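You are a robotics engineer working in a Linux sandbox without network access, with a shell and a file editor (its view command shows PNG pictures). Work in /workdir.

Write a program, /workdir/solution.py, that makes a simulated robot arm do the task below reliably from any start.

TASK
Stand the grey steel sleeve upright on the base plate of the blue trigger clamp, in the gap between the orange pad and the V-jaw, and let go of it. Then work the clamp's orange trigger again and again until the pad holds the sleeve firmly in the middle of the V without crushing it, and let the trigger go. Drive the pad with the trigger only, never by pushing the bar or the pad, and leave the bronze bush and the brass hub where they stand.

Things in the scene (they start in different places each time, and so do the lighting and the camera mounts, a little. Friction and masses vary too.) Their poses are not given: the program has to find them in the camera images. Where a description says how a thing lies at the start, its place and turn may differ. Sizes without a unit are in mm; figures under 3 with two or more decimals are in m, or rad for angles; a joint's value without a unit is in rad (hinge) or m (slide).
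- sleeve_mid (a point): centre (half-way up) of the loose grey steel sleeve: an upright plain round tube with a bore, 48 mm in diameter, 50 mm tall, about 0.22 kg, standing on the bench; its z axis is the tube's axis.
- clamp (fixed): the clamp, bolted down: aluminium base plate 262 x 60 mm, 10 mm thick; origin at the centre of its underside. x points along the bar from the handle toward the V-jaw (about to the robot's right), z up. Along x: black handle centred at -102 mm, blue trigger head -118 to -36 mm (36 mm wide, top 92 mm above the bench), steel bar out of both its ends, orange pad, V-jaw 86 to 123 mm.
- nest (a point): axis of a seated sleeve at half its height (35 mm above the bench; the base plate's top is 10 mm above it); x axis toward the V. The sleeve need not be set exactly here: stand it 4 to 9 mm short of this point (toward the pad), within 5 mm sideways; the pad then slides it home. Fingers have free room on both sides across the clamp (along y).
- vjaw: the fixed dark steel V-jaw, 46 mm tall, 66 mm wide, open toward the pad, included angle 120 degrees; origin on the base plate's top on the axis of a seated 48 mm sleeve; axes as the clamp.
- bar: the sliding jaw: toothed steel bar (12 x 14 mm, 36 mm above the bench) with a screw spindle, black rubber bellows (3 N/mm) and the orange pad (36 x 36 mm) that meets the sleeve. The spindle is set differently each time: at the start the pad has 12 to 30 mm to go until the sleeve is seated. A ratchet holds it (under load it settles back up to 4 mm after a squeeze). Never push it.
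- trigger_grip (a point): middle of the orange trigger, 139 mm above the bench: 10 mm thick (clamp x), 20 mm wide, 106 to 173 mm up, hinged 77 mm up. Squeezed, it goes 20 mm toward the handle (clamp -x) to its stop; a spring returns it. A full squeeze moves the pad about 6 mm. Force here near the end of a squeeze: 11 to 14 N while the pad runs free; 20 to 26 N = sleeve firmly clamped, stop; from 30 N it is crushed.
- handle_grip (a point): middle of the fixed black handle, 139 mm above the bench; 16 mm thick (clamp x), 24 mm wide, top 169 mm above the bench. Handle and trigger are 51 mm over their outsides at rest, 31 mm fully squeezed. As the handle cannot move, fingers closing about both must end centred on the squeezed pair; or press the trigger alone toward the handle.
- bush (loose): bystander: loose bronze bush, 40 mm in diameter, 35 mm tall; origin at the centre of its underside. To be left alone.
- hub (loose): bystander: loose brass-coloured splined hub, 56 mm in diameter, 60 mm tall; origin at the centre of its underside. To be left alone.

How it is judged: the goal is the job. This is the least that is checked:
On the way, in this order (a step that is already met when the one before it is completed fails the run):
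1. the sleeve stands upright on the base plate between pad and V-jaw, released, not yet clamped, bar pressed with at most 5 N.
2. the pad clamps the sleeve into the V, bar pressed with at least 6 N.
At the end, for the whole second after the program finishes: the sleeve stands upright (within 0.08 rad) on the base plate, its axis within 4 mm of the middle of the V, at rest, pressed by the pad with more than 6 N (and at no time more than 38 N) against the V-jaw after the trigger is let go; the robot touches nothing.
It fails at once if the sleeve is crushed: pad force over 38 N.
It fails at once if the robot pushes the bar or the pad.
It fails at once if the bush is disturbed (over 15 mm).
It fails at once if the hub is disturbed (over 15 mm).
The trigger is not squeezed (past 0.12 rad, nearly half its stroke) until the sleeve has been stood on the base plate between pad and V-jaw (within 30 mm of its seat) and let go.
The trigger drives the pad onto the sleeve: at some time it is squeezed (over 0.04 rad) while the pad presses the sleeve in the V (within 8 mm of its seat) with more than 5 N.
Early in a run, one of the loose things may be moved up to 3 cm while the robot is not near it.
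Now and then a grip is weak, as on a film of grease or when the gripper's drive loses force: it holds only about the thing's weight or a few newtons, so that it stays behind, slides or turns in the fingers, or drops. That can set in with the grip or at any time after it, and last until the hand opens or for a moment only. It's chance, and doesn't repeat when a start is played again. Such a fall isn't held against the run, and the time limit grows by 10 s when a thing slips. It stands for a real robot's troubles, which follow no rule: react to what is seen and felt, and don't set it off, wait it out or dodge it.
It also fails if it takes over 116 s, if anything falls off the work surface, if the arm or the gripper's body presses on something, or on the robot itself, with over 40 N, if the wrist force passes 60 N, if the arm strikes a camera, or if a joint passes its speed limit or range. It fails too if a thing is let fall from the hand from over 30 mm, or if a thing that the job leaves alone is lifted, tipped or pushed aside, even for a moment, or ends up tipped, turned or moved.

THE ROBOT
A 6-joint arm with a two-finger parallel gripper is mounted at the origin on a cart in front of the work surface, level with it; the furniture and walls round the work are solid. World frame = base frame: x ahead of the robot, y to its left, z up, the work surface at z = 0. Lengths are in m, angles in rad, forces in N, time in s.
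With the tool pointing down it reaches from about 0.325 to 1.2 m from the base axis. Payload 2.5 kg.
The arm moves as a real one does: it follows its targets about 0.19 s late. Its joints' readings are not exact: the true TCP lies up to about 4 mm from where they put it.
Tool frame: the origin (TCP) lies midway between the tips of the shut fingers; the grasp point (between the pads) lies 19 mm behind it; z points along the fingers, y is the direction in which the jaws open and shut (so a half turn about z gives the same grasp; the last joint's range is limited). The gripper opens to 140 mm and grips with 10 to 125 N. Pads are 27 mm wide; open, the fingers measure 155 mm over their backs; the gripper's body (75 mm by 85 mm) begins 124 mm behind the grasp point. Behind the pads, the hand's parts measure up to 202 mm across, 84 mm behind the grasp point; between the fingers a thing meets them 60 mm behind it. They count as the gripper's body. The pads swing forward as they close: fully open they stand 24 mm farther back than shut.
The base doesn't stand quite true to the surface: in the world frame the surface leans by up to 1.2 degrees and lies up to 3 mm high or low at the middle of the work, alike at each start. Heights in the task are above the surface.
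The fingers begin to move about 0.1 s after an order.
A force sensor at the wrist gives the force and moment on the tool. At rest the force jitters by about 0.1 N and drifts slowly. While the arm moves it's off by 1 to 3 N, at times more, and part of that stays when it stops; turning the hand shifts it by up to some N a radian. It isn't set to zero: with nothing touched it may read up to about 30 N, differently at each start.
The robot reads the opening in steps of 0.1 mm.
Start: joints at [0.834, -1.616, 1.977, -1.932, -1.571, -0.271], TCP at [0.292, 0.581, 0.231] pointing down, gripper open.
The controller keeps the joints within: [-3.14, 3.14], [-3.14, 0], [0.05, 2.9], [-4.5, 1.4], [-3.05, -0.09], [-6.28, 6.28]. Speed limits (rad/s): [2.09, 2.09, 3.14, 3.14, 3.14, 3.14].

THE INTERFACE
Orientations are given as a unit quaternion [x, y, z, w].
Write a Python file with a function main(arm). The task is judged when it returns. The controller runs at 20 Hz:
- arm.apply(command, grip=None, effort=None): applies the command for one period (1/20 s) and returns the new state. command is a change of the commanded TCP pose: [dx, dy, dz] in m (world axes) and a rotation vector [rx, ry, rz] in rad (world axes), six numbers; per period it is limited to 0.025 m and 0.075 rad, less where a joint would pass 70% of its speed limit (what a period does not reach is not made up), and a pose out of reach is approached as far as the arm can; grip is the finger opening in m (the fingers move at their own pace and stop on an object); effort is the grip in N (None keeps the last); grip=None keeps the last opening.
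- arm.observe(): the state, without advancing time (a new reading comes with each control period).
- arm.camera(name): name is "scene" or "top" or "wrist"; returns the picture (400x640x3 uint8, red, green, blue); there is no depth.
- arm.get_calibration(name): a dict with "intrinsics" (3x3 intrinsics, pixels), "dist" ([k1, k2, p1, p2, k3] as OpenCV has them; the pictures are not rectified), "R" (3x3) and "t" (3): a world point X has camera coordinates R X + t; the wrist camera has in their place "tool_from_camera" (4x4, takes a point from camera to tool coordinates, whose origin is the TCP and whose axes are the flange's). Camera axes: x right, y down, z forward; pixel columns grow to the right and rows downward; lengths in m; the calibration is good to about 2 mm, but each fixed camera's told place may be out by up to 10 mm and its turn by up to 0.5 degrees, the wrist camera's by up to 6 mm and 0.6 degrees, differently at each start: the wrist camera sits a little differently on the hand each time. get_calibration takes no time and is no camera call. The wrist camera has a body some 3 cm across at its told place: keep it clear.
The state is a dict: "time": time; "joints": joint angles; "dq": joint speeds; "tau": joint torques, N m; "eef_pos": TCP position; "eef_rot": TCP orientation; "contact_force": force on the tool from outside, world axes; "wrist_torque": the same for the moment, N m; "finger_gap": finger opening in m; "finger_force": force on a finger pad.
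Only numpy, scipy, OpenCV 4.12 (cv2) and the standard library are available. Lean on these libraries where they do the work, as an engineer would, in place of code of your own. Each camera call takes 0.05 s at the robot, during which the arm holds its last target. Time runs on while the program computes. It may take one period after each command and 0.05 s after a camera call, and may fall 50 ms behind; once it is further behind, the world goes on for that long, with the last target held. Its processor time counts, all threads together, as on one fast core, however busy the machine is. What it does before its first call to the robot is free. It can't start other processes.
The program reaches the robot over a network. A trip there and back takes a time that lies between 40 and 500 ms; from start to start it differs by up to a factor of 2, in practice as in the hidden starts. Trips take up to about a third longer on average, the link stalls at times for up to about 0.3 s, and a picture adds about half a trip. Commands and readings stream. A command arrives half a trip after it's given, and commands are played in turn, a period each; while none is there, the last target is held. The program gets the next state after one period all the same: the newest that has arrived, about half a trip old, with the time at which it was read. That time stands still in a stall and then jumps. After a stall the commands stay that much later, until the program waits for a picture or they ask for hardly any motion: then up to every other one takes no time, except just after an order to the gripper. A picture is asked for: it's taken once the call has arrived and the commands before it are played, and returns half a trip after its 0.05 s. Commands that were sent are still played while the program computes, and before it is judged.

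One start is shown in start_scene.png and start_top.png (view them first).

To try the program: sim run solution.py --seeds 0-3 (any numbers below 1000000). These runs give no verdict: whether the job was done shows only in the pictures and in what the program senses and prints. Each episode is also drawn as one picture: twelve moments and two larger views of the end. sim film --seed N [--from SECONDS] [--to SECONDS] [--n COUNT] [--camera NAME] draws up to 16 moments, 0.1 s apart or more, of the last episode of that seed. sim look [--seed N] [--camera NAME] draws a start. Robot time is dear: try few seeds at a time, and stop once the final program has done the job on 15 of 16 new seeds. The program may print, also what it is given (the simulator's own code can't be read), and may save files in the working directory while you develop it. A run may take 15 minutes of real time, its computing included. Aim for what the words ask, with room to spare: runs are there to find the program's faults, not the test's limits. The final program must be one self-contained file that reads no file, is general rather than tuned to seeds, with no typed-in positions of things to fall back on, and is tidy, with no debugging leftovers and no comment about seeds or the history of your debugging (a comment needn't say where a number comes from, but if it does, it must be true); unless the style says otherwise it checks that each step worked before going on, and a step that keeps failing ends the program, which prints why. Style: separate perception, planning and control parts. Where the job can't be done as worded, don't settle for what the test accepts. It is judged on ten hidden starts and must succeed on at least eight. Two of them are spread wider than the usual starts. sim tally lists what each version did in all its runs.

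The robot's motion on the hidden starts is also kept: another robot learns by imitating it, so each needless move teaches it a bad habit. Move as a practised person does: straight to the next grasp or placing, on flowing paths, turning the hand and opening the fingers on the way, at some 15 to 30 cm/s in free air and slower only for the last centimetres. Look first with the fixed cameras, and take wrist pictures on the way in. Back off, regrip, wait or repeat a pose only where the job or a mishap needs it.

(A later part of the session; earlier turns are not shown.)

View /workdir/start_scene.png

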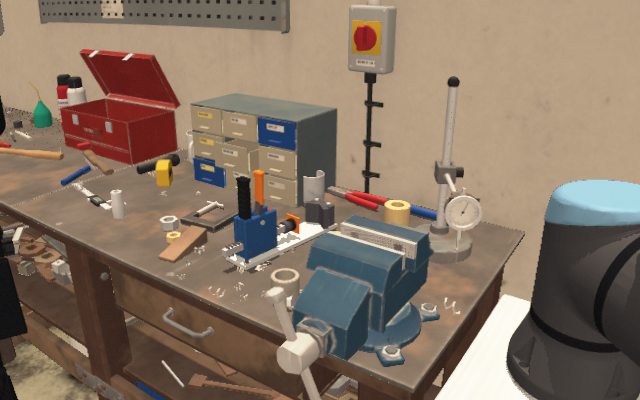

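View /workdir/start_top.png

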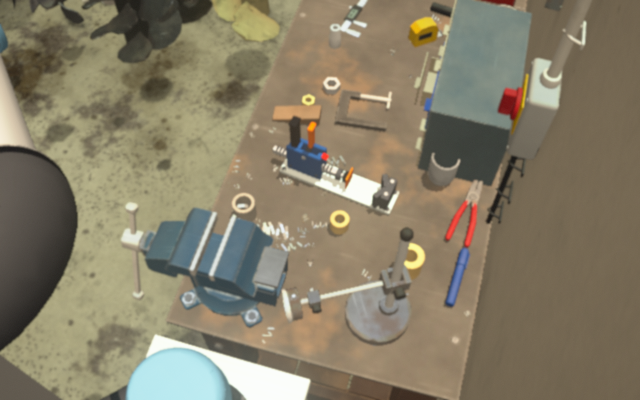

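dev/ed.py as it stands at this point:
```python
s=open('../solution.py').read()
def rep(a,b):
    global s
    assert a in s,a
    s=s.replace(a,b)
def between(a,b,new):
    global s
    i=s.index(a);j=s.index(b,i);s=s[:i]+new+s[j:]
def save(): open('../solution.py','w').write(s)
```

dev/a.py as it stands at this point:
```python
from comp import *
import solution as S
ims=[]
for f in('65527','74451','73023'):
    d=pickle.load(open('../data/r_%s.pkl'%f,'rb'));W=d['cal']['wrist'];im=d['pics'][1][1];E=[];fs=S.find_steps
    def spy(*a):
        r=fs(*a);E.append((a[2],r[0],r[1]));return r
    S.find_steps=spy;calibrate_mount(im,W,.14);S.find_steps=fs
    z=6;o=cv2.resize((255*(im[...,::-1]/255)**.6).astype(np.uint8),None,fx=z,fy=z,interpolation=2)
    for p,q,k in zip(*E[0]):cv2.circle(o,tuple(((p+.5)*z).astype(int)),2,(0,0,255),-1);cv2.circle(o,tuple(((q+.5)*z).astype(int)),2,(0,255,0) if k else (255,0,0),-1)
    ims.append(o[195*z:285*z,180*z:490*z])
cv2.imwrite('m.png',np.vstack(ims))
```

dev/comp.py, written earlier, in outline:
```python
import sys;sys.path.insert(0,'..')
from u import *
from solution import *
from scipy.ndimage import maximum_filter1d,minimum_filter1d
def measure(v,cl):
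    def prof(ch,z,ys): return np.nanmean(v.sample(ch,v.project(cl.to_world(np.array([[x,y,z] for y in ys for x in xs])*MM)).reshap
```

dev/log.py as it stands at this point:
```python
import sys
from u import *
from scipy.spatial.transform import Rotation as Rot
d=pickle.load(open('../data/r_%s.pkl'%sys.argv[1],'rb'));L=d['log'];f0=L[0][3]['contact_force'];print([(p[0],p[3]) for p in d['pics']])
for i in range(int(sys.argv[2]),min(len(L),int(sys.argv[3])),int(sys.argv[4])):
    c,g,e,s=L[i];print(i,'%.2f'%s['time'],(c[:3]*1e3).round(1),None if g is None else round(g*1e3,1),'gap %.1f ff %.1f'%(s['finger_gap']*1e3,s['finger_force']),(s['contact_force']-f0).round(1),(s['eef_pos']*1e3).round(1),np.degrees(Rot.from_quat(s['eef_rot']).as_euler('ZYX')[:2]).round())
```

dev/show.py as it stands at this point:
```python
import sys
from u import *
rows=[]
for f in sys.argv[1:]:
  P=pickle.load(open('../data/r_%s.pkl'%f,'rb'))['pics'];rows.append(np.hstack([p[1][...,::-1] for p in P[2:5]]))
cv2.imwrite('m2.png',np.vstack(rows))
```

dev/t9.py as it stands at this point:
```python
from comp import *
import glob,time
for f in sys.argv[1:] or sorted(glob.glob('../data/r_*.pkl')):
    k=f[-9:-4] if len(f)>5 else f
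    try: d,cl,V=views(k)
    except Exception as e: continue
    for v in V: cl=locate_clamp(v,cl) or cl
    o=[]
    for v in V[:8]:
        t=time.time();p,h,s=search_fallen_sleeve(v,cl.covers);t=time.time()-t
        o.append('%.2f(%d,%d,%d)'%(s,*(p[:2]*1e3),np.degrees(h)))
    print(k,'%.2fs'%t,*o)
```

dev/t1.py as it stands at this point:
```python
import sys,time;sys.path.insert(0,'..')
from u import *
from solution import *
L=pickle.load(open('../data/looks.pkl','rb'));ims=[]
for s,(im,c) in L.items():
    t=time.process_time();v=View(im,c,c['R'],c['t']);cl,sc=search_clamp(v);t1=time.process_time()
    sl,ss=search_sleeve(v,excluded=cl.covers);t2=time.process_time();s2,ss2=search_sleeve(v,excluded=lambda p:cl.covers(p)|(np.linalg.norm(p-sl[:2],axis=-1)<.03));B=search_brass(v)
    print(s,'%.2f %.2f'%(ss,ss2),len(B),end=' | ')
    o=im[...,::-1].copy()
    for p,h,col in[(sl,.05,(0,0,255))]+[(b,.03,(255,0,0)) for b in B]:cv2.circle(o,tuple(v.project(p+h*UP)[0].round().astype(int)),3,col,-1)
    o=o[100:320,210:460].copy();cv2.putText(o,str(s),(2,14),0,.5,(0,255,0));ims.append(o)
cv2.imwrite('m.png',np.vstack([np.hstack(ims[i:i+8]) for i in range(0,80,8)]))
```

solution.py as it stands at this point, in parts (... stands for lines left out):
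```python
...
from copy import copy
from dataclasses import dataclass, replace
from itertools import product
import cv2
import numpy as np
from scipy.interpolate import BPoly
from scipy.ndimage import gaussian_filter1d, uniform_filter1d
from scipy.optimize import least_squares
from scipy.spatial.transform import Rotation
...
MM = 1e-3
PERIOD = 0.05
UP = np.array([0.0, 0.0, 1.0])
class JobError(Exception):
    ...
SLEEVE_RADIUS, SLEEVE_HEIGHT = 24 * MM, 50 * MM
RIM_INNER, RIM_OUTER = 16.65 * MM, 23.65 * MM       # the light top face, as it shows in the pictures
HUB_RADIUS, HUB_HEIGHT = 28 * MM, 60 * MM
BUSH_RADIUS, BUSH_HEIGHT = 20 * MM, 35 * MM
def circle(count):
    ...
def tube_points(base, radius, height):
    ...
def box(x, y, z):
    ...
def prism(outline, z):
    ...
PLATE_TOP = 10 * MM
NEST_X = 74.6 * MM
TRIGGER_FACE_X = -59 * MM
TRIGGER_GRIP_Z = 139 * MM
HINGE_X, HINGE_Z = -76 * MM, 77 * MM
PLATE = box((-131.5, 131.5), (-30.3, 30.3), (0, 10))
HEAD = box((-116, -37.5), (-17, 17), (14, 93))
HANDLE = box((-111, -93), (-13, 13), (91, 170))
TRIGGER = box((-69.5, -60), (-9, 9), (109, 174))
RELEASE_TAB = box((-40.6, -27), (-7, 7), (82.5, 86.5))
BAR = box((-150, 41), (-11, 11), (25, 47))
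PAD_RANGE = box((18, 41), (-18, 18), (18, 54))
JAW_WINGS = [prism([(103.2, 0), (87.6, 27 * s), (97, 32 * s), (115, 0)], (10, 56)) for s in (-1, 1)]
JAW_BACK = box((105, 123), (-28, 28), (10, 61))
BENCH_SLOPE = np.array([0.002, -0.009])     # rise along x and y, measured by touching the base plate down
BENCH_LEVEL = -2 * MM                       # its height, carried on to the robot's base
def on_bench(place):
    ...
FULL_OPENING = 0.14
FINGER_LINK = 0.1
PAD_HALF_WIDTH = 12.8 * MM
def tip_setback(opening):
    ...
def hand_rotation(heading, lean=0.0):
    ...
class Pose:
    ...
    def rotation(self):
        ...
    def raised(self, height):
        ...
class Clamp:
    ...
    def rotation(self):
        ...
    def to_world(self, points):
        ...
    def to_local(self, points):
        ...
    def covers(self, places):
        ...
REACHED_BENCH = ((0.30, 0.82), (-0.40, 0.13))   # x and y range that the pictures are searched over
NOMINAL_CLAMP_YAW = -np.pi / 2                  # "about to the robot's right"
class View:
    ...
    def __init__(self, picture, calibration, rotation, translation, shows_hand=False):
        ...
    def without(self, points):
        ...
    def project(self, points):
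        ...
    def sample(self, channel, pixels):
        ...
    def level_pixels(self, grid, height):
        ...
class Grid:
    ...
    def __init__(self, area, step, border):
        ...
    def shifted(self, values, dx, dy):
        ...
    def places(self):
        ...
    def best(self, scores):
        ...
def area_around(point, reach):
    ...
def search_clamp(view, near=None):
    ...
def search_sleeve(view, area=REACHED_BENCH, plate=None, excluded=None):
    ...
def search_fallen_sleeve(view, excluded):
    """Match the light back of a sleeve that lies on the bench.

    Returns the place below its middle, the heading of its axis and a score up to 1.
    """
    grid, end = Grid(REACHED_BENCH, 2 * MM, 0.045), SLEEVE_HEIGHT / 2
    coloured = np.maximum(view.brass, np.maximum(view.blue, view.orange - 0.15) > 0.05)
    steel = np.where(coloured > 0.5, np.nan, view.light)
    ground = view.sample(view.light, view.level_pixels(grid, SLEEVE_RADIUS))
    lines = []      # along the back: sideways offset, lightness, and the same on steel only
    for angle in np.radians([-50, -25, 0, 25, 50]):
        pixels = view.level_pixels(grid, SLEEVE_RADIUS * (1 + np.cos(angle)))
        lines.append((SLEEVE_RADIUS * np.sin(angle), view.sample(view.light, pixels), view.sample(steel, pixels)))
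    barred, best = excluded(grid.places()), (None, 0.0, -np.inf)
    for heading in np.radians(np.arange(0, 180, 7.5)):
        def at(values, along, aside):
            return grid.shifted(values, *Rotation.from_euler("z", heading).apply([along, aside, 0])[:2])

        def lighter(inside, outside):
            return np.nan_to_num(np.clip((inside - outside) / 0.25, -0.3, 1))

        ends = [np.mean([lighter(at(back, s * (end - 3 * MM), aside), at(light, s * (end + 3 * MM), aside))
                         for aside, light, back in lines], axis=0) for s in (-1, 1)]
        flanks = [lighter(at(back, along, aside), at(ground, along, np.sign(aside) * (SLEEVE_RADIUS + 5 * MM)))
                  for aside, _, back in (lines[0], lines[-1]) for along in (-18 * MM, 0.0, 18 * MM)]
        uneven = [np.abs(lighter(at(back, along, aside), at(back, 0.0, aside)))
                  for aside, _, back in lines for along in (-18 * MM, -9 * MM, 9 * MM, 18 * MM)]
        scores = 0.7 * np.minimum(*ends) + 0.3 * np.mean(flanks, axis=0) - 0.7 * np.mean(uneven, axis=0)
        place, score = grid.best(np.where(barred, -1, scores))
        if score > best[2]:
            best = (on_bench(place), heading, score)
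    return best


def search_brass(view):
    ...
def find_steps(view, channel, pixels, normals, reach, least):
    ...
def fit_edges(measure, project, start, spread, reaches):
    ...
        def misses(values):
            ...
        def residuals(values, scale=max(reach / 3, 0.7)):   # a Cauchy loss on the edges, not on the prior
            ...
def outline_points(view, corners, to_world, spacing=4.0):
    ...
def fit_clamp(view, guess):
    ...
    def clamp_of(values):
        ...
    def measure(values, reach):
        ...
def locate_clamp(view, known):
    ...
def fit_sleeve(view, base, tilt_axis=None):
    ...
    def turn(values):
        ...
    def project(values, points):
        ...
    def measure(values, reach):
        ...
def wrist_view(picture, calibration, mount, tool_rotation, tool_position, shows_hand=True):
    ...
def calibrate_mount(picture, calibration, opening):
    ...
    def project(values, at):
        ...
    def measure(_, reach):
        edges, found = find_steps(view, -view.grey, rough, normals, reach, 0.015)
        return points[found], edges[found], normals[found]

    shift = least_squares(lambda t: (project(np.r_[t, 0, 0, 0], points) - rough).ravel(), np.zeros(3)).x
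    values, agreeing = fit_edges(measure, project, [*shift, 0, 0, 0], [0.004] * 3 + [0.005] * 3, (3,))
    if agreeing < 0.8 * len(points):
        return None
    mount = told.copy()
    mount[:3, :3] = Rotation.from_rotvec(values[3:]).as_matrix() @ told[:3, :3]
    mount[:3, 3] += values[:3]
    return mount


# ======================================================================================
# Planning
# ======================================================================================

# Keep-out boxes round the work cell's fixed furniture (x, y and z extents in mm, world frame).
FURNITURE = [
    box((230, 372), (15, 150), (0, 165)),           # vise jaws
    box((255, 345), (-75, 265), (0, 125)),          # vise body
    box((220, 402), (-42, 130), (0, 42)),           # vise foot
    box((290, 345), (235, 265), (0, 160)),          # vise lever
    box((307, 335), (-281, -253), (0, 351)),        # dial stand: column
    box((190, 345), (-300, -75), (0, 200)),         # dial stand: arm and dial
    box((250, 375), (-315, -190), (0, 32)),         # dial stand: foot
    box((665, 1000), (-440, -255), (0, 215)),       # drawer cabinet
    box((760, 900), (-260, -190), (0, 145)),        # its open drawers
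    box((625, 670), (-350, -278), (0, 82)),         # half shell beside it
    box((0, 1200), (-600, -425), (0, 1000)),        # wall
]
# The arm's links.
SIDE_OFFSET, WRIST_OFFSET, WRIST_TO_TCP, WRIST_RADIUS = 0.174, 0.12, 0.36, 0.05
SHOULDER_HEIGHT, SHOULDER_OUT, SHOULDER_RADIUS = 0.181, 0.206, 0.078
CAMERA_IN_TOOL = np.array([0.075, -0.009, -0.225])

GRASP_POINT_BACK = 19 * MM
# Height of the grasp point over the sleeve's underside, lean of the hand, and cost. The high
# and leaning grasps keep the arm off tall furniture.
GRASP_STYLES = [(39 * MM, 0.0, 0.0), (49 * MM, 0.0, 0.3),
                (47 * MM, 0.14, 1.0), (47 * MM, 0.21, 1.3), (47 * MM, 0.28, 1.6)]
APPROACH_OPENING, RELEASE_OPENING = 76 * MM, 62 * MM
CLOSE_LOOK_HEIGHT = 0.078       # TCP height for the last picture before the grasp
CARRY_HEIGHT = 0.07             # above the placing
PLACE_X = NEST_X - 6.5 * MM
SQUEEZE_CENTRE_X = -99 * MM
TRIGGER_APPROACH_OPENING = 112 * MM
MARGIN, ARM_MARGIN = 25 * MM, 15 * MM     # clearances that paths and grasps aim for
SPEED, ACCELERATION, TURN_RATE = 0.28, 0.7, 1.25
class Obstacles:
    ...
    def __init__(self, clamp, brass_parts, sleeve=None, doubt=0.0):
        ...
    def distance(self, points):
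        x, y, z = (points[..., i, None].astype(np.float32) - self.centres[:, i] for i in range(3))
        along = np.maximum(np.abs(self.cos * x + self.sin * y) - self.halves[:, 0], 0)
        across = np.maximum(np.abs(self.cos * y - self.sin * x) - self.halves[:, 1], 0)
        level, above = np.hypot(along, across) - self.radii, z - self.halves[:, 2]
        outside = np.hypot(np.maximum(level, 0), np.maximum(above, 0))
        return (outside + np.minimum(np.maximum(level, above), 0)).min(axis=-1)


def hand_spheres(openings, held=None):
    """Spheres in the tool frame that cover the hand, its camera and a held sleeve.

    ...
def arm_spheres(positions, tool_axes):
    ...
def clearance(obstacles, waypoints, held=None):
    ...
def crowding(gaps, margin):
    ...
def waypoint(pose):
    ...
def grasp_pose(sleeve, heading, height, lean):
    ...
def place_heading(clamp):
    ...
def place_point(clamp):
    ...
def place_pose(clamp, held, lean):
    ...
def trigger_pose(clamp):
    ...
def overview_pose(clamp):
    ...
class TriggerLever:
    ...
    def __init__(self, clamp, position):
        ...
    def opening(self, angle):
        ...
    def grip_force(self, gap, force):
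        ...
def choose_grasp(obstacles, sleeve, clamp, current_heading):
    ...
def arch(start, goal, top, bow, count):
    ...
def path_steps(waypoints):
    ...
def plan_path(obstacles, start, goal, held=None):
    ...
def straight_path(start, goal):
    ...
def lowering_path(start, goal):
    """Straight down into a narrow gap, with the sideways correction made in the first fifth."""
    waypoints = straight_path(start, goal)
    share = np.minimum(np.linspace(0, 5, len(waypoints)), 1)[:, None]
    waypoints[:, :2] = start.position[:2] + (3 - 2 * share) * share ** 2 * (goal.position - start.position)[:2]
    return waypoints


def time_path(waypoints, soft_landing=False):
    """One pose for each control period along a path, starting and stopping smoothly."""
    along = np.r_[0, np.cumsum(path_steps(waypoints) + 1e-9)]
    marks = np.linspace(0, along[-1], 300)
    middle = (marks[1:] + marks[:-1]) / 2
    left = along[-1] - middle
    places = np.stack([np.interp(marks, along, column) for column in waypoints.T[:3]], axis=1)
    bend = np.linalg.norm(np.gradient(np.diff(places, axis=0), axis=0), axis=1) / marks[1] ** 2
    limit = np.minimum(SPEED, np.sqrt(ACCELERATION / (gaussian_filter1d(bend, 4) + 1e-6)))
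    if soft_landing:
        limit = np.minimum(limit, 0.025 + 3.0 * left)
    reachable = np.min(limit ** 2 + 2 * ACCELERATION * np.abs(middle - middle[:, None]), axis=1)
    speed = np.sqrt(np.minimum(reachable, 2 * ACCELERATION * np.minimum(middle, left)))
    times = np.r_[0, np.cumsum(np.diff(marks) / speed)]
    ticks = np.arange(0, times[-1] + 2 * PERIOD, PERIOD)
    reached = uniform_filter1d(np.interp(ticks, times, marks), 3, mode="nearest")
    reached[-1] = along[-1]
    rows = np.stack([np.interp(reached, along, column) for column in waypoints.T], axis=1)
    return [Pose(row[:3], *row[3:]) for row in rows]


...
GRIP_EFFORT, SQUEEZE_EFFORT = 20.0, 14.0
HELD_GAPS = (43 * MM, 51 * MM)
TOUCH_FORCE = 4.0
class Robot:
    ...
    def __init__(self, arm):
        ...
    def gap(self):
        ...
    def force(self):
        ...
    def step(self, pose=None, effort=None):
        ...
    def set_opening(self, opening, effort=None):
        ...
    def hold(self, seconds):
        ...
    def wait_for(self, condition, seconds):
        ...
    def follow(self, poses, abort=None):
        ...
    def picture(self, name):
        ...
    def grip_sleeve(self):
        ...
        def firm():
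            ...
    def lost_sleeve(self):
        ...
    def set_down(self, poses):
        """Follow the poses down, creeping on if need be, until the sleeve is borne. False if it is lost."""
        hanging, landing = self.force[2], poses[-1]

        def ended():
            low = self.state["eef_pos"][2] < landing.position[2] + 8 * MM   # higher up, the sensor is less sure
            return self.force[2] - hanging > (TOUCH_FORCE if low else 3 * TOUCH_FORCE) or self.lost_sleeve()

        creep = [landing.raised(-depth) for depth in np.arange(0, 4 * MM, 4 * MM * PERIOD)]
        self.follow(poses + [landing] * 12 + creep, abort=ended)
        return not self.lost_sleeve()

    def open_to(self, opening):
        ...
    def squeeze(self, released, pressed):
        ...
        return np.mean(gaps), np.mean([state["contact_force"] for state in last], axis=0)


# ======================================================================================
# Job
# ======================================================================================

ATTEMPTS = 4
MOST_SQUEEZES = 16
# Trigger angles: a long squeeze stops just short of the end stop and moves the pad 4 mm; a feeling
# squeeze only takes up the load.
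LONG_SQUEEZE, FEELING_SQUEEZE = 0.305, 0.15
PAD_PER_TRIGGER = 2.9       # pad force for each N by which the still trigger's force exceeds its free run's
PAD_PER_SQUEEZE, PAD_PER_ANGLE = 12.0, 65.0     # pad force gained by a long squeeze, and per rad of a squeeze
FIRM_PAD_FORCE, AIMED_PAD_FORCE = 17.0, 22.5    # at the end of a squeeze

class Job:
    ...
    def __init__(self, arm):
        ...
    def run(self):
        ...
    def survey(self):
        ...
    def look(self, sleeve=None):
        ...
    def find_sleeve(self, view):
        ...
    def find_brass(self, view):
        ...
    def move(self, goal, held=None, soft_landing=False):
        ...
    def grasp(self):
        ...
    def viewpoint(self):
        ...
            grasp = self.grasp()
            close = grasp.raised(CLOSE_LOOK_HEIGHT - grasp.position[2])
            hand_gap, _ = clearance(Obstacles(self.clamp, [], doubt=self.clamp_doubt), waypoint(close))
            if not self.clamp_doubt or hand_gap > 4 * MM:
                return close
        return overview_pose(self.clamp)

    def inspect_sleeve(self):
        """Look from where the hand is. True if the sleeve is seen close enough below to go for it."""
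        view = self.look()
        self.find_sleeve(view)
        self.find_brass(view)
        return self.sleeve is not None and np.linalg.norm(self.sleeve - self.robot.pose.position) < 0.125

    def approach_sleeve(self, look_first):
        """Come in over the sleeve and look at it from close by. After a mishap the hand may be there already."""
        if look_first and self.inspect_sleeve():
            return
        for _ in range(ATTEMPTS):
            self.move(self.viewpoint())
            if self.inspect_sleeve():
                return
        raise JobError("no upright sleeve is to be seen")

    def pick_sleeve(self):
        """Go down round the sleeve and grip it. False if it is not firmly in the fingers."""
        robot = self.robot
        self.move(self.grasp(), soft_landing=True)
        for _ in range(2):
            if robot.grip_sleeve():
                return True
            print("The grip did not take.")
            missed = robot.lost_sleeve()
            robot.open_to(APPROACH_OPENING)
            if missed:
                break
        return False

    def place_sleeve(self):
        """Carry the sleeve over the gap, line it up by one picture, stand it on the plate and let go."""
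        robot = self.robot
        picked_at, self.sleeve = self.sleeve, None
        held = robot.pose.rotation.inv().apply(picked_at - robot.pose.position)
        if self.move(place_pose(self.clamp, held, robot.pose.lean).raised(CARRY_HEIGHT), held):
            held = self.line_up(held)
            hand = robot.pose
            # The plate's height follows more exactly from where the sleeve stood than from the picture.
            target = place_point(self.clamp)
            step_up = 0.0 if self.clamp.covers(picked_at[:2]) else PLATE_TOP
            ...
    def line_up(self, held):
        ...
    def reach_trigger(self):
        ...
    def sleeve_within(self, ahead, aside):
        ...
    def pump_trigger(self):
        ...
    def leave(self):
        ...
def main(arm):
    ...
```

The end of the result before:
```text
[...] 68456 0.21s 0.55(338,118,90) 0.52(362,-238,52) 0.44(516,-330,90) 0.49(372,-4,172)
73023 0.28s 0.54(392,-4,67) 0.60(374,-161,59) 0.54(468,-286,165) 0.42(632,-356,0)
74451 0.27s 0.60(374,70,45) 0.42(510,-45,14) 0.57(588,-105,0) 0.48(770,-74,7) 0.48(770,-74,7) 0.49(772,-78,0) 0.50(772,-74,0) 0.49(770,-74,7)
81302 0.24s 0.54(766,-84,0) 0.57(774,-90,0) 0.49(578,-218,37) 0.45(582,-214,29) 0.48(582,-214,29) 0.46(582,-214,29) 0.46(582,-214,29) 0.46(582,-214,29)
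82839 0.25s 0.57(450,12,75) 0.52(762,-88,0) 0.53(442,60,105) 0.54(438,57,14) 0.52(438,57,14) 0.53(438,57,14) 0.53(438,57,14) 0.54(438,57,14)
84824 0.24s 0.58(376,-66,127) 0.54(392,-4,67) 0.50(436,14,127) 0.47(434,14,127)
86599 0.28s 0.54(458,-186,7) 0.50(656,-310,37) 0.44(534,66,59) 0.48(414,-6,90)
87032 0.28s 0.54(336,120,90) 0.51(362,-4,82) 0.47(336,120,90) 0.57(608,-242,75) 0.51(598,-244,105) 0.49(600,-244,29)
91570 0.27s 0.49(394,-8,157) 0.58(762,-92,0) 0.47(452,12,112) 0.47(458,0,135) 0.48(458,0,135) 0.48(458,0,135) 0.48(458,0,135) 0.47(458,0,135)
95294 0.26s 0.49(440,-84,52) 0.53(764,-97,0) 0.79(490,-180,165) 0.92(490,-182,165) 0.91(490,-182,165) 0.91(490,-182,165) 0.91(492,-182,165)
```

```bash
cd /workdir/dev; python3 - <<'E'
from ed import *
rep('''        def at(values, along, aside):
            return grid.shifted(values, *Rotation.from_euler("z", heading).apply([along, aside, 0])[:2])

        def lighter(inside, outside):
            return np.nan_to_num(np.clip((inside - outside) / 0.25, -0.3, 1))

''','''        def at(values, along, aside, cos=np.cos(heading), sin=np.sin(heading)):
            return grid.shifted(values, along * cos - aside * sin, along * sin + aside * cos)

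''')
rep('''    barred, best = excluded(grid.places()), (None, 0.0, -np.inf)
''','''
    def lighter(inside, outside):
        return np.nan_to_num(np.clip((inside - outside) / 0.25, -0.3, 1))

    barred, best = excluded(grid.places()), (None, 0.0, -np.inf)
''')
rep('''        uneven = [np.abs(lighter(at(back, along, aside), at(back, 0.0, aside)))
                  for aside, _, back in lines for along in (-18 * MM, -9 * MM, 9 * MM, 18 * MM)]
        scores = 0.7 * np.minimum(*ends) + 0.3 * np.mean(flanks, axis=0) - 0.7 * np.mean(uneven, axis=0)
''','''        uneven = [np.fmin(np.abs(at(back, along, aside) - at(back, along + 6 * MM, aside)) / 0.2, 1)
                  for aside, _, back in lines for along in np.arange(-18, 18, 6) * MM]
        scores = 0.7 * np.minimum(*ends) + 0.3 * np.mean(flanks, axis=0) - np.mean(uneven, axis=0)
''')
save()
E
sed -i 's/search_fallen_sleeve(v,cl.covers)/search_fallen_sleeve(v,lambda P:Obstacles(cl,[]).distance(np.insert(P,2,.024,axis=-1))<.015)/' t9.py; python3 t9.py
```

```text
19611 0.18s 0.39(536,14,172) 0.32(480,-174,97) 0.32(598,-284,14) 0.50(470,-250,142) 0.34(606,-55,142)
42800 0.19s 0.58(528,14,142) 0.41(630,-382,0) 0.56(677,43,7) 0.33(677,51,7)
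46667 0.21s 0.45(408,-324,45) 0.53(764,-80,0) 0.40(620,-30,82) 0.41(620,-43,90)
56708 0.28s 0.27(488,112,142) 0.52(762,-84,0) 0.52(762,-84,0) 0.26(404,-60,59) 0.37(420,53,135) 0.30(406,-66,90) 0.50(762,-84,0) 0.39(430,62,67)
65527 0.24s 0.53(698,-86,14) 0.33(636,-372,112) 0.39(788,-26,90) 0.38(784,-92,7)
68456 0.23s 0.30(430,68,14) 0.43(472,-330,97) 0.45(496,-324,75) 0.36(636,-384,165)
73023 0.26s 0.34(418,53,135) 0.57(374,-161,59) 0.33(544,-284,105) 0.37(534,-294,119)
74451 0.26s 0.32(414,-176,112) 0.41(726,53,119) 0.51(772,-76,0) 0.48(770,-74,7) 0.49(772,-74,0) 0.49(772,-78,0) 0.51(772,-74,0) 0.49(772,-74,0)
81302 0.28s 0.55(766,-84,0) 0.58(774,-90,0) 0.44(782,-66,7) 0.44(782,-66,7) 0.43(782,-66,7) 0.42(782,-66,7) 0.42(782,-66,7) 0.44(782,-66,7)
82839 0.24s 0.36(410,-208,45) 0.53(764,-88,0) 0.49(442,60,105) 0.45(442,60,105) 0.46(442,60,105) 0.44(442,60,105) 0.43(442,60,105) 0.45(442,60,105)
84824 0.23s 0.49(376,-66,127) 0.50(752,-86,172) 0.36(532,31,172) 0.30(532,30,172)
86599 0.23s 0.51(458,-186,7) 0.31(700,-150,0) 0.44(534,66,59) 0.37(714,-37,52)
87032 0.26s 0.41(424,74,7) 0.33(522,0,165) 0.32(554,72,165) 0.36(568,-178,112) 0.42(454,-326,59) 0.39(486,-334,97)
91570 0.27s 0.44(762,-66,7) 0.58(762,-92,0) 0.33(400,-222,105) 0.37(398,-220,105) 0.36(398,-220,105) 0.36(398,-220,105) 0.37(398,-220,105) 0.36(398,-220,105)
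95294 0.22s 0.42(416,-224,52) 0.53(764,-97,0) 0.75(492,-180,165) 0.84(490,-182,165) 0.83(492,-182,165) 0.83(490,-182,165) 0.84(490,-182,165)
```

```bash
cd /workdir/dev; python3 - <<'E'
from ed import *
rep('''def time_path(waypoints, soft_landing=False):''','''def righting_path(obstacles, place, axis_heading, current_heading):
    """Waypoints from a leaning grasp of a lying sleeve to a release with the opposite lean.

    The sleeve then stands on its rim, near enough to upright to settle on its end.
    """
    def pose(height, heading, lean):
        tips = place + height * UP + GRASP_POINT_BACK / 2 * hand_rotation(heading, lean).apply(UP)
        return Pose(tips, heading, lean, 2 * SLEEVE_RADIUS)

    tilt = np.pi / 2 - 2 * RIGHTING_LEAN
    on_rim = SLEEVE_HEIGHT / 2 * np.cos(tilt) + SLEEVE_RADIUS * np.sin(tilt) + 3 * MM
    options = []
    for heading, lean, turn in product(axis_heading + np.pi * np.array([-1, 0, 1]), (-RIGHTING_LEAN, RIGHTING_LEAN),
                                       np.radians(np.arange(-180, 181, 30))):
        ends = pose(SLEEVE_RADIUS, heading, lean), pose(on_rim, heading + turn, -lean)
        curve = arch(*ends, CARRY_HEIGHT + on_rim, 0.0, 13)
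        curve[[0, -1], 5] = APPROACH_OPENING
        hand, arm = (gaps.min() for gaps in clearance(obstacles, curve))
        wrists = curve[:, :3] - WRIST_TO_TCP * hand_rotation(curve[:, 3], curve[:, 4]).apply(UP)
        arm = min(arm, np.hypot(wrists[:, 0], wrists[:, 1]).min() - LEAST_REACH)
        turning = (abs(heading - current_heading) + abs(turn) + abs(heading + turn - current_heading)) / 2
        options.append((6 * (crowding(hand, MARGIN) + crowding(arm, ARM_MARGIN)) + turning, min(hand, arm), ends))
    _, gap, ends = min(options, key=lambda option: option[0])
    if gap < -5 * MM:
        raise JobError("the sleeve lies on its side where there is no room to stand it up")
    return arch(*ends, CARRY_HEIGHT + on_rim, 0.0, 200)


def time_path(waypoints, soft_landing=False):''')
rep("CAMERA_IN_TOOL = np.array","LEAST_REACH = 0.325\nCAMERA_IN_TOOL = np.array")
rep("APPROACH_OPENING, RELEASE_OPENING = 76","RIGHTING_LEAN = 0.55\nAPPROACH_OPENING, RELEASE_OPENING = 76")
between("    def inspect_sleeve(self):","    def pick_sleeve(self):",
'''    def approach_sleeve(self, look_first):
        """Come in over the sleeve and look at it from close by. After a mishap the hand may be there already."""
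        robot = self.robot
        for look in range(MOST_LOOKS):
            if look > 0 or not look_first:
                self.move(self.viewpoint())
            view = self.look()
            self.find_sleeve(view)
            self.find_brass(view)
            if self.sleeve is None:
                self.right_fallen_sleeve(view)
            elif np.linalg.norm(self.sleeve - robot.pose.position) < 0.125:
                return
        raise JobError("no upright sleeve is to be seen")

    def right_fallen_sleeve(self, view):
        """If the view shows the sleeve lying on the bench, stand it up where it is."""
        robot, obstacles = self.robot, Obstacles(self.clamp, self.brass_parts)
        place, heading, score = search_fallen_sleeve(view, obstacles.block)
        if score < 0.62:
            return
        print("The sleeve lies on its side.")
        poses = time_path(righting_path(obstacles, place, heading, robot.pose.heading), soft_landing=True)
        self.sleeve = place
        self.move(replace(poses[0], opening=APPROACH_OPENING), soft_landing=True)
        if robot.grip_sleeve():
            robot.follow(poses, abort=robot.lost_sleeve)
        robot.open_to(APPROACH_OPENING)

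''')
rep("ATTEMPTS = 4\n","ATTEMPTS = 4\nMOST_LOOKS = 6\n")
rep('''        return (outside + np.minimum(np.maximum(level, above), 0)).min(axis=-1)
''','''        return (outside + np.minimum(np.maximum(level, above), 0)).min(axis=-1)

    def block(self, places):
        """Whether there is no room for a lying sleeve at these x, y places."""
        return self.distance(np.insert(places, 2, SLEEVE_RADIUS, axis=-1)) < SLEEVE_RADIUS / 2
''')
save()
E
cat > t10.py <<'E'
from comp import *
import time
L=pickle.load(open('../data/looks.pkl','rb'));rng=np.random.default_rng(0);ok=n=0
for s,(im,c) in list(L.items())[:40]:
    v=View(im,c,c['R'],c['t']);cl,sc=search_clamp(v);B=search_brass(v);O=Obstacles(cl,B)
    p=on_bench(cl.to_world([.068+rng.normal()*.02,rng.choice([-1,1])*rng.uniform(.06,.11),0]));h=rng.uniform(0,np.pi)
    if O.distance(p+.024*UP)<.03: continue
    n+=1;t=time.time()
    try: w=righting_path(O,p,h,place_heading(cl));ok+=1;print(s,p[:2].round(2),np.degrees(w[[0,-1],3:5]).round().ravel(),[round(g.min()*1e3) for g in clearance(O,w)],len(time_path(w)),round(time.time()-t,2))
    except JobError: print(s,p[:2].round(2),'no room')
print(ok,n)
E
python3 t10.py
```

```text
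0 [ 0.6  -0.17] [  3.  32. 183. -32.] [5, 38] 66 0.06
2 [ 0.75 -0.1 ] [147.  32. 177. -32.] [18, 70] 34 0.05
3 [ 0.65 -0.13] [  6.  32.  66. -32.] [11, 14] 39 0.05
5 [ 0.49 -0.17] [185. -32.  95.  32.] [-1, 24] 45 0.05
7 [ 0.59 -0.2 ] [177.  32. 267. -32.] [26, -8] 44 0.05
8 [ 0.68 -0.08] [ 70.  32.  70. -32.] [19, 29] 33 0.05
9 [ 0.76 -0.11] [ 95.  32. 215. -32.] [21, 81] 51 0.05
10 [ 0.54 -0.15] [168. -32. 108.  32.] [32, 40] 39 0.05
11 [ 0.46 -0.11] no room
12 [ 0.59 -0.27] no room
13 [ 0.43 -0.2 ] no room
14 [ 0.47 -0.1 ] [158. -32.   8.  32.] [-1, 27] 58 0.05
15 [ 0.6  -0.22] no room
16 [ 0.75 -0.15] no room
17 [ 0.64 -0.19] [ 16.  32. -44. -32.] [-4, 8] 39 0.05
18 [ 0.71 -0.15] [ 36.  32. -24. -32.] [1, 29] 39 0.05
19 [ 0.56 -0.15] [ 19.  32. -11. -32.] [-2, 15] 34 0.05
20 [ 0.63 -0.11] [172. -32.  82.  32.] [21, 62] 45 0.05
22 [ 0.58 -0.27] no room
24 [ 0.62 -0.04] [131. -32. 161.  32.] [11, 22] 34 0.05
25 [ 0.57 -0.1 ] no room
26 [ 0.57 -0.19] [207. -32. 147.  32.] [23, 13] 39 0.05
27 [ 0.73 -0.14] [-32. -32.  58.  32.] [5, 51] 45 0.05
31 [ 0.58 -0.15] [183. -32. 123.  32.] [23, 32] 39 0.05
32 [ 0.44 -0.16] no room
33 [ 0.6  -0.23] no room
36 [ 0.63 -0.18] [-34. -32.  26.  32.] [16, 5] 39 0.05
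37 [ 0.73 -0.07] [ 74.  32.  74. -32.] [13, 40] 33 0.05
38 [ 0.65 -0.13] [ 66.  32. -24. -32.] [29, 15] 45 0.05
39 [ 0.76 -0.15] no room
20 30
```

```bash
cd /workdir/dev; (cat ../solution.py rec.py slip.py; echo "CASE=('pic',2,6,0.053)") > run.py; cd ..; sim run dev/run.py --seeds 103,10
```

```text
seed 103: ran (31.32 s, 0.83 s of it while the program computed)
  peaks (forces smoothed over 0.04 s; joint_speed as a share of its limit): {'wrist_N': 26.25, 'joint_speed': 0.42}
  printed:
    DBG look [ 0.5714 -0.2061  0.0096]
    DBG find [ 0.4377 -0.15    0.0003] 1.0 1.0
    DBG sleeve [   2.9552 -126.0988    1.6427]
    DBG look [ 0.5722 -0.2056  0.0108]
    DBG held [-0.6943 -0.0575  0.7256] 0.92 0.0
    loosen 8.3 [ 0.5704 -0.1994  0.1093]
    The sleeve slipped from the fingers.
    DBG look [ 0.571 -0.206  0.011]
    DBG find [ 0.4575 -0.1763  0.0006] 0.46 0.83
    DBG look [ 0.5715 -0.2054  0.0093]
    DBG find [ 0.4565 -0.1762  0.0006] 1.0 1.0
    DBG sleeve [  31.6351 -110.666     2.3935]
    DBG look [ 0.5719 -0.2056  0.0109]
    DBG held [-0.6359  0.1813  0.8497] 0.91 0.0
    DBG touch [-0.2124  0.1484  0.5281] 0.0
    DBG look [ 0.5709 -0.2051  0.0104]
    DBG find [ 0.572  -0.1994  0.0104] 1.0 0.91
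    DBG sleeve [69.0495  1.7589 10.0676]
    DBG free 44.1 3.8
    DBG free 44.1 3.52
    DBG squeeze 0.305 44.1 3.45 -0.6
    DBG squeeze 0.305 44.1 3.67 0.0
    DBG squeeze 0.305 44.1 4.6 2.7
    DBG squeeze 0.305 44.2 8.83 15.0
    DBG squeeze 0.23593733508710868 52.5 11.14 24.1
    DBG look [ 0.5709 -0.2053  0.0105]
    DBG find [ 0.5709 -0.2056  0.0105] 0.86 0.89
    DBG sleeve [74.8787  0.0097 10.0048]
    The sleeve is clamped.
    rec 95294
seed 10: stopped at 9.22 s: the force at the wrist passed 60 N (9.22 s, 0.28 s of it while the program computed)
  peaks (forces smoothed over 0.04 s; joint_speed as a share of its limit): {'wrist_N': 65.92, 'joint_speed': 0.29}
  printed:
    DBG look [ 0.651  -0.1475  0.01  ]
    DBG find [ 0.5454 -0.0944  0.    ] 0.94 0.95
    DBG sleeve [ 10.475  -99.4095   0.8371]
    DBG look [ 0.6515 -0.1474  0.0094]
    DBG held [-0.5147  0.5197  0.5455] 0.74 0.0
    loosen 8.3667 [ 0.65   -0.1409  0.0997]
    rec 53643
seed 10 drawn, picture: /workdir/pics/film_24_10.png
seed 103 drawn, picture: /workdir/pics/film_24_103.png
2 run
```

```bash
cd /workdir/dev; python3 - <<'E'
from ed import *
rep('''        return not self.lost_sleeve()

    def open_to''','''        if not self.lost_sleeve():
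            return True
        self.step(replace(self.pose.raised(0.024), opening=APPROACH_OPENING))    # keep off the fallen sleeve
        return False

    def open_to''')
save()
E
cat > lay.py <<'E'

# test harness: lays the sleeve on its side once, in place of the first placing
_place=Job.place_sleeve
def _lay(self):
    if getattr(self,'laid',False): return _place(self)
    self.laid=True;r=self.robot;O=Obstacles(self.clamp,self.brass_parts);opts=[]
    for h in r.pose.heading+np.radians(np.arange(-120,121,15)):
        for lean in(-.95,.95):
            g=Pose(self.sleeve+.038*UP+.005*hand_rotation(h,lean).apply(UP),h,lean,.048)
            c=arch(r.pose,g,.11,0,200);c2=c[::12].copy();c2[:,5]=.076
            w=g.position-.36*g.rotation.apply(UP)
            opts.append((min(min(x.min() for x in clearance(O,c2)),np.hypot(*w[:2])-.36),c))
    gap,c=max(opts,key=lambda o:o[0]);print('lay',gap,np.degrees(c[-1,3:5]))
    r.follow(time_path(c,True));r.hold(.3);r.open_to(.076);r.hold(.5)
    r.follow(time_path(straight_path(r.pose,r.pose.raised(.08))))
    self.move(Pose(self.sleeve+.13*UP,place_heading(self.clamp),0.,.076))
    return False
Job.place_sleeve=_lay
E
cat ../solution.py rec.py lay.py > run.py; cd ..; sim run dev/run.py --seeds 12,1
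```

```text
seed 12: ran (47.14 s, 1.41 s of it while the program computed)
  peaks (forces smoothed over 0.04 s; joint_speed as a share of its limit): {'wrist_N': 35.18, 'joint_speed': 0.61}
  printed:
    DBG look [ 0.5376 -0.2009  0.0099]
    DBG find [ 0.5147 -0.0712 -0.0003] 0.95 0.95
    DBG sleeve [-12.6839 -98.8682   1.3065]
    lay 0.03317665609717369 [-98.5123 -54.431 ]
    DBG look [ 0.5381 -0.2009  0.0106]
    DBG look [ 0.538  -0.2001  0.0114]
    The sleeve lies on its side.
    DBG look [ 0.5374 -0.2007  0.0102]
    DBG find [ 0.5084 -0.0659 -0.0003] 0.93 0.95
    DBG sleeve [ -12.8123 -106.5735   -0.093 ]
    DBG look [ 0.5381 -0.2011  0.0094]
    DBG held [0.3731 0.5469 0.3781] 0.92 0.14
    DBG touch [ 0.1067 -0.0882  0.6286] 0.0
    DBG look [ 0.539  -0.2006  0.0115]
    DBG find [ 0.5448 -0.195   0.0115] 1.0 0.95
    DBG sleeve [66.5694  1.0339 10.0138]
    DBG free 45.9 4.0
    DBG free 45.9 3.61
    DBG squeeze 0.305 45.9 2.85 -2.8
    DBG squeeze 0.305 45.8 2.16 -4.8
    DBG squeeze 0.305 45.9 3.4 -1.2
    DBG squeeze 0.305 45.8 3.28 -1.5
    DBG squeeze 0.305 45.9 6.4 7.5
    DBG squeeze 0.305 46.0 9.91 17.7
    DBG look [ 0.5389 -0.2     0.0112]
    DBG find [ 0.5396 -0.1992  0.0112] 0.89 0.9
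    DBG sleeve [73.6166  0.0015 10.0029]
    The sleeve is clamped.
    rec 36621
seed 1: ran (14.72 s, 0.64 s of it while the program computed)
  peaks (forces smoothed over 0.04 s; joint_speed as a share of its limit): {'wrist_N': 8.31, 'joint_speed': 0.52}
  printed:
    DBG look [ 0.6306 -0.0848  0.0067]
    DBG find [ 0.5806 -0.1733  0.0008] 0.81 0.88
    DBG sleeve [125.5494 -87.9591   3.4507]
    lay 0.01579160690307617 [37.9453 54.431 ]
    DBG look [ 0.6316 -0.0855  0.0091]
    The sleeve lies on its side.
    Stopped: the sleeve lies on its side where there is no room to stand it up
    rec 74451
seed 1 drawn, picture: /workdir/pics/film_26_1.png
seed 12 drawn, picture: /workdir/pics/film_26_12.png
2 run
```

View /workdir/pics/film_26_1.png

```bash
cd /workdir/dev; python3 t9.py 36621 74451; python3 log.py 36621 250 470 5; python3 show.py 36621
```

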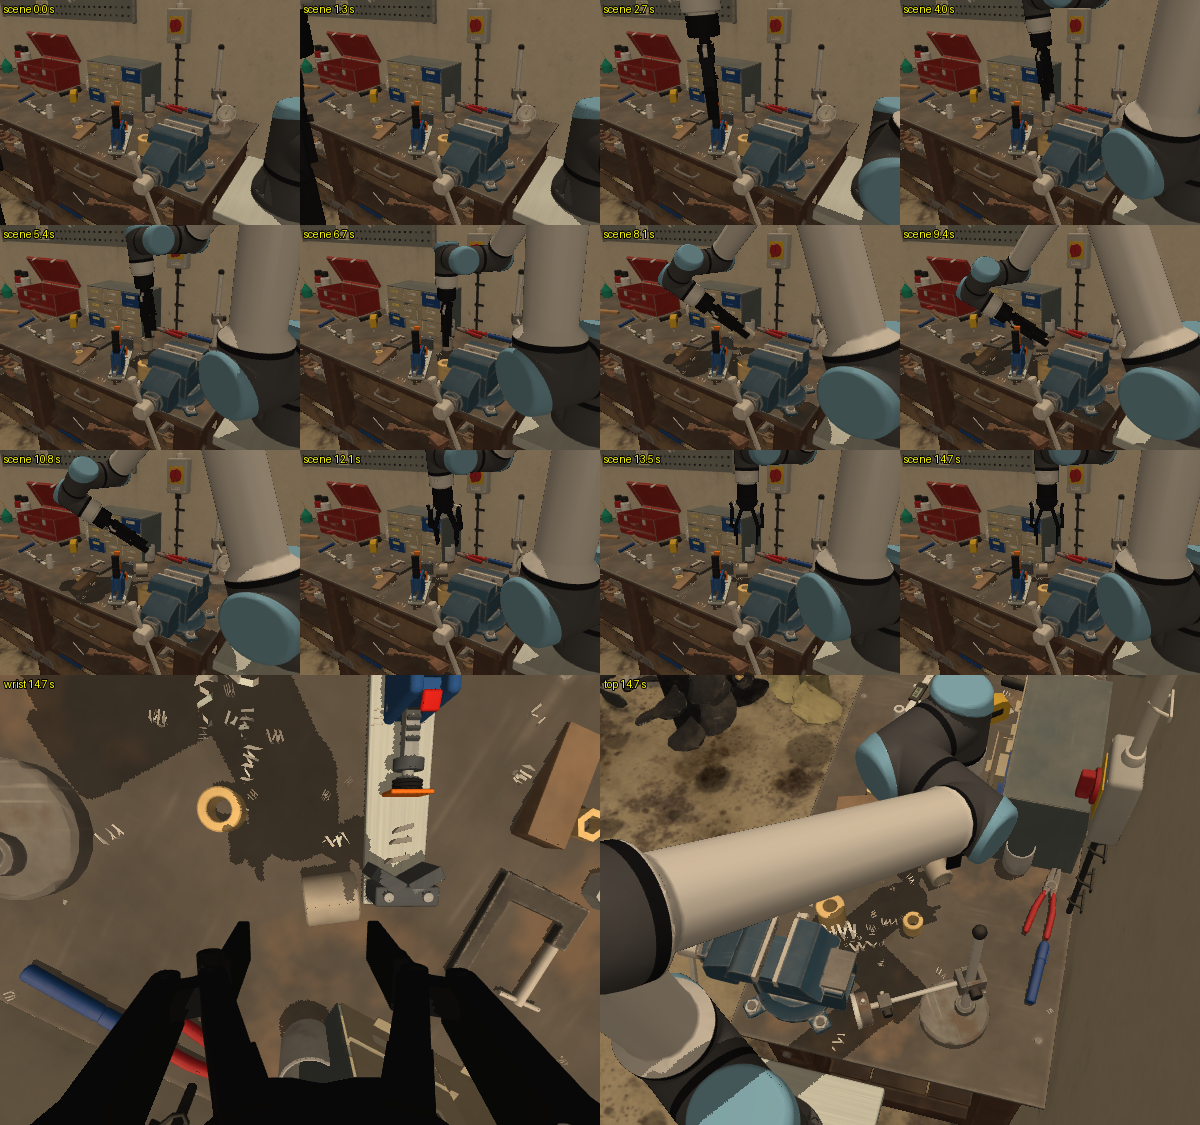

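```text
36621 0.24s 0.34(544,-274,105) 0.60(518,-66,90) 0.69(518,-66,90) 0.35(532,68,67) 0.33(640,-382,0) 0.38(782,-92,7) 0.38(594,84,75)
74451 0.22s 0.89(622,-70,37) 0.72(618,-72,119)
[('top', 0), ('wrist', 0), ('wrist', 71), ('wrist', 255), ('wrist', 288), ('wrist', 435), ('wrist', 498), ('wrist', 589), ('wrist', 826)]
250 13.68 [0. 0. 0.] None gap 76.0 ff 0.0 [-0.5 -0.2 -0.1] [514.6 -71.5 129.6] [42. -3.]
255 14.61 [ 0.  -0.   0.5] None gap 76.0 ff 0.0 [-0.2  0.2  0.2] [514.7 -71.2 129.7] [51. -0.]
260 14.88 [ 0.  -0.1  8.4] 76.3 gap 76.0 ff 0.0 [-0.4  0.2 -0.1] [514.6 -71.2 129.9] [51.  0.]
265 15.13 [ 0.4 -1.1  9.6] 86.9 gap 76.3 ff 0.0 [-0.5  0.6 -1.1] [514.5 -71.2 142.9] [51.  0.]
270 15.38 [ 0.5 -1.4  3.9] 109.8 gap 85.3 ff 0.0 [-0.3  0.3 -0. ] [515.6 -72.8 184.9] [48.  0.]
275 15.61 [ 0.4 -1.   1. ] 131.8 gap 104.4 ff 0.0 [0.1 0.5 0.9] [517.4 -77.7 222.8] [37. -0.]
280 15.88 [ 0.  -0.1  0. ] 139.9 gap 130.3 ff 0.0 [-0.4  0.2  0.3] [519.9 -84.8 243.6] [19. -0.]
285 16.13 [0. 0. 0.] None gap 139.8 ff 0.0 [-0.1  0.1  0.1] [521.4 -89.1 248.7] [ 9. -0.]
290 17.13 [-0.   0.2 -0.1] 139.0 gap 139.9 ff 0.0 [-0.2  0.5  0.1] [521.7 -90.  249.4] [7. 0.]
295 17.36 [-0.1  0.6 -1.1] 131.1 gap 139.5 ff 0.0 [-0.4  0.1 -0.1] [521.7 -89.9 249.4] [7. 0.]
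300 17.63 [-0.1  0.7 -2.4] 118.5 gap 131.5 ff 0.0 [-0.6  0.1 -0.1] [521.5 -88.7 247.9] [14.  3.]
305 17.88 [-0.1  0.7 -3.9] 106.0 gap 119.0 ff 0.0 [-0.3 -0.2  0.7] [521.1 -85.9 241.1] [28.  8.]
310 18.13 [-0.1  0.6 -6.1] 94.1 gap 106.5 ff 0.0 [ 0.1 -0.5 -0.2] [520.8 -82.6 227.8] [44. 14.]
315 18.38 [-0.   0.5 -9.7] 83.7 gap 94.9 ff 0.0 [-0.1  0.4  0.5] [520.8 -79.5 207.2] [59. 20.]
320 18.62 [ -0.    0.2 -12.6] 77.4 gap 84.7 ff 0.0 [-0.4 -0.4  0.7] [521.1 -76.6 174.9] [73. 25.]
325 18.88 [-0.   0.  -6.7] 76.1 gap 77.7 ff 0.0 [-0.1  0.2  0.5] [521.4 -74.2 122.3] [85. 29.]
330 19.13 [-0.   0.  -3.2] 76.0 gap 76.2 ff 0.0 [-0.5  0.4 -0.4] [520.5 -73.2  68.7] [89. 31.]
335 19.38 [-0.   0.  -1.4] None gap 76.0 ff 0.0 [ 0.1 -0.2  0.1] [520.1 -73.   37.3] [90. 31.]
340 19.62 [0. 0. 0.] None gap 76.0 ff 0.0 [-0.2  0.3  0.1] [520.  -73.   22.6] [90. 32.]
345 19.87 [0. 0. 0.] None gap 55.8 ff 0.0 [-0.6 -0.4 -0.1] [519.9 -73.   16.8] [90. 32.]
350 20.13 [0.  0.  5.1] None gap 46.5 ff 23.1 [-2.   1.2  8. ] [520.3 -73.1  16.6] [90. 32.]
355 20.38 [0.1 0.1 5.9] None gap 46.5 ff 22.5 [-0.4  0.1 -2.8] [519.7 -72.9  18.5] [90. 31.]
360 20.61 [0.2 0.2 2.4] None gap 46.5 ff 22.5 [-0.5  0.5 -2.2] [519.9 -72.7  41. ] [88. 30.]
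365 20.88 [0.2 0.2 0.9] None gap 46.5 ff 22.5 [-0.2  0.5 -1.4] [521.2 -72.5  69.4] [76. 22.]
370 21.12 [ 0.2  0.2 -0.1] None gap 46.5 ff 22.5 [-0.5  0.8 -0.8] [521.2 -71.7  81.3] [62. 12.]
375 21.38 [ 0.2  0.2 -1.2] None gap 46.5 ff 22.5 [-0.4  0.2 -1.2] [521.7 -70.7  86.1] [48.  2.]
380 21.62 [ 0.1  0.1 -2.9] None gap 46.5 ff 22.5 [ 0.1 -1.4 -1.4] [522.7 -69.9  85.6] [34. -8.]
385 21.89 [ 0.1  0.1 -3.8] None gap 46.5 ff 22.5 [-0.5  0.1 -1.4] [524.4 -69.5  77.9] [ 18. -19.]
390 22.14 [ 0.  0. -3.] None gap 46.5 ff 22.5 [-0.8  0.5 -1.8] [525.1 -68.9  62.7] [  6. -27.]
395 22.38 [ 0.   0.  -1.2] None gap 46.5 ff 22.5 [-0.6  0.5 -1.9] [525.  -68.2  45.9] [  1. -31.]
400 22.63 [0. 0. 0.] None gap 46.5 ff 22.5 [-0.3  0.5 -2.1] [524.8 -67.9  32.8] [  0. -31.]
405 22.88 [0. 0. 0.] None gap 71.0 ff 0.0 [-0.2  0.4  0.5] [524.9 -68.   28.2] [  0. -31.]
410 23.13 [-0.1 -0.   6.1] None gap 76.0 ff 0.0 [-0.1  0.3  0.2] [525.  -68.   27.7] [ -0. -32.]
415 23.38 [-0.6 -0.   3.3] None gap 76.0 ff 0.0 [-0.4  0.5 -0.7] [524.8 -67.9  33.3] [  0. -31.]
420 23.62 [-0.6 -0.   0.9] None gap 76.0 ff 0.0 [-1.   0.1 -0.9] [524.5 -68.8  53.9] [  1. -26.]
425 23.88 [-0.2 -0.   0.1] None gap 76.0 ff 0.0 [-0.2  0.9  1.4] [522.  -69.   69.8] [  3. -10.]
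430 24.12 [0. 0. 0.] None gap 76.0 ff 0.0 [0.4 0.5 0.5] [519.  -68.5  76.2] [6. 3.]
435 24.81 [-0.4  0.1 -0.1] None gap 76.0 ff 0.0 [-0.2  0.2  0.1] [517.4 -68.3  78. ] [6. 8.]
440 25.07 [-1.4  0.3 -6. ] None gap 76.0 ff 0.0 [-0.2  0.1  0.3] [517.3 -68.3  78. ] [6. 8.]
445 25.34 [-0.1  0.  -3.1] None gap 76.0 ff 0.0 [0.2 0.1 0.5] [511.3 -67.3  69.6] [7. 8.]
450 25.59 [-0.   0.  -1.3] None gap 76.0 ff 0.0 [0.1 0.3 0.5] [506.7 -66.4  48.4] [7. 8.]
455 25.82 [0. 0. 0.] None gap 76.0 ff 0.0 [-0.5  0.4 -0.1] [505.8 -66.3  34.3] [7. 8.]
460 26.09 [0. 0. 0.] None gap 51.5 ff 0.0 [-0.2  0.6 -0. ] [505.7 -66.2  28.4] [7. 8.]
465 26.34 [ 0.  -0.1  4.9] None gap 46.6 ff 22.1 [-2.3  1.2  9.7] [506.1 -66.4  28.3] [7. 8.]
```

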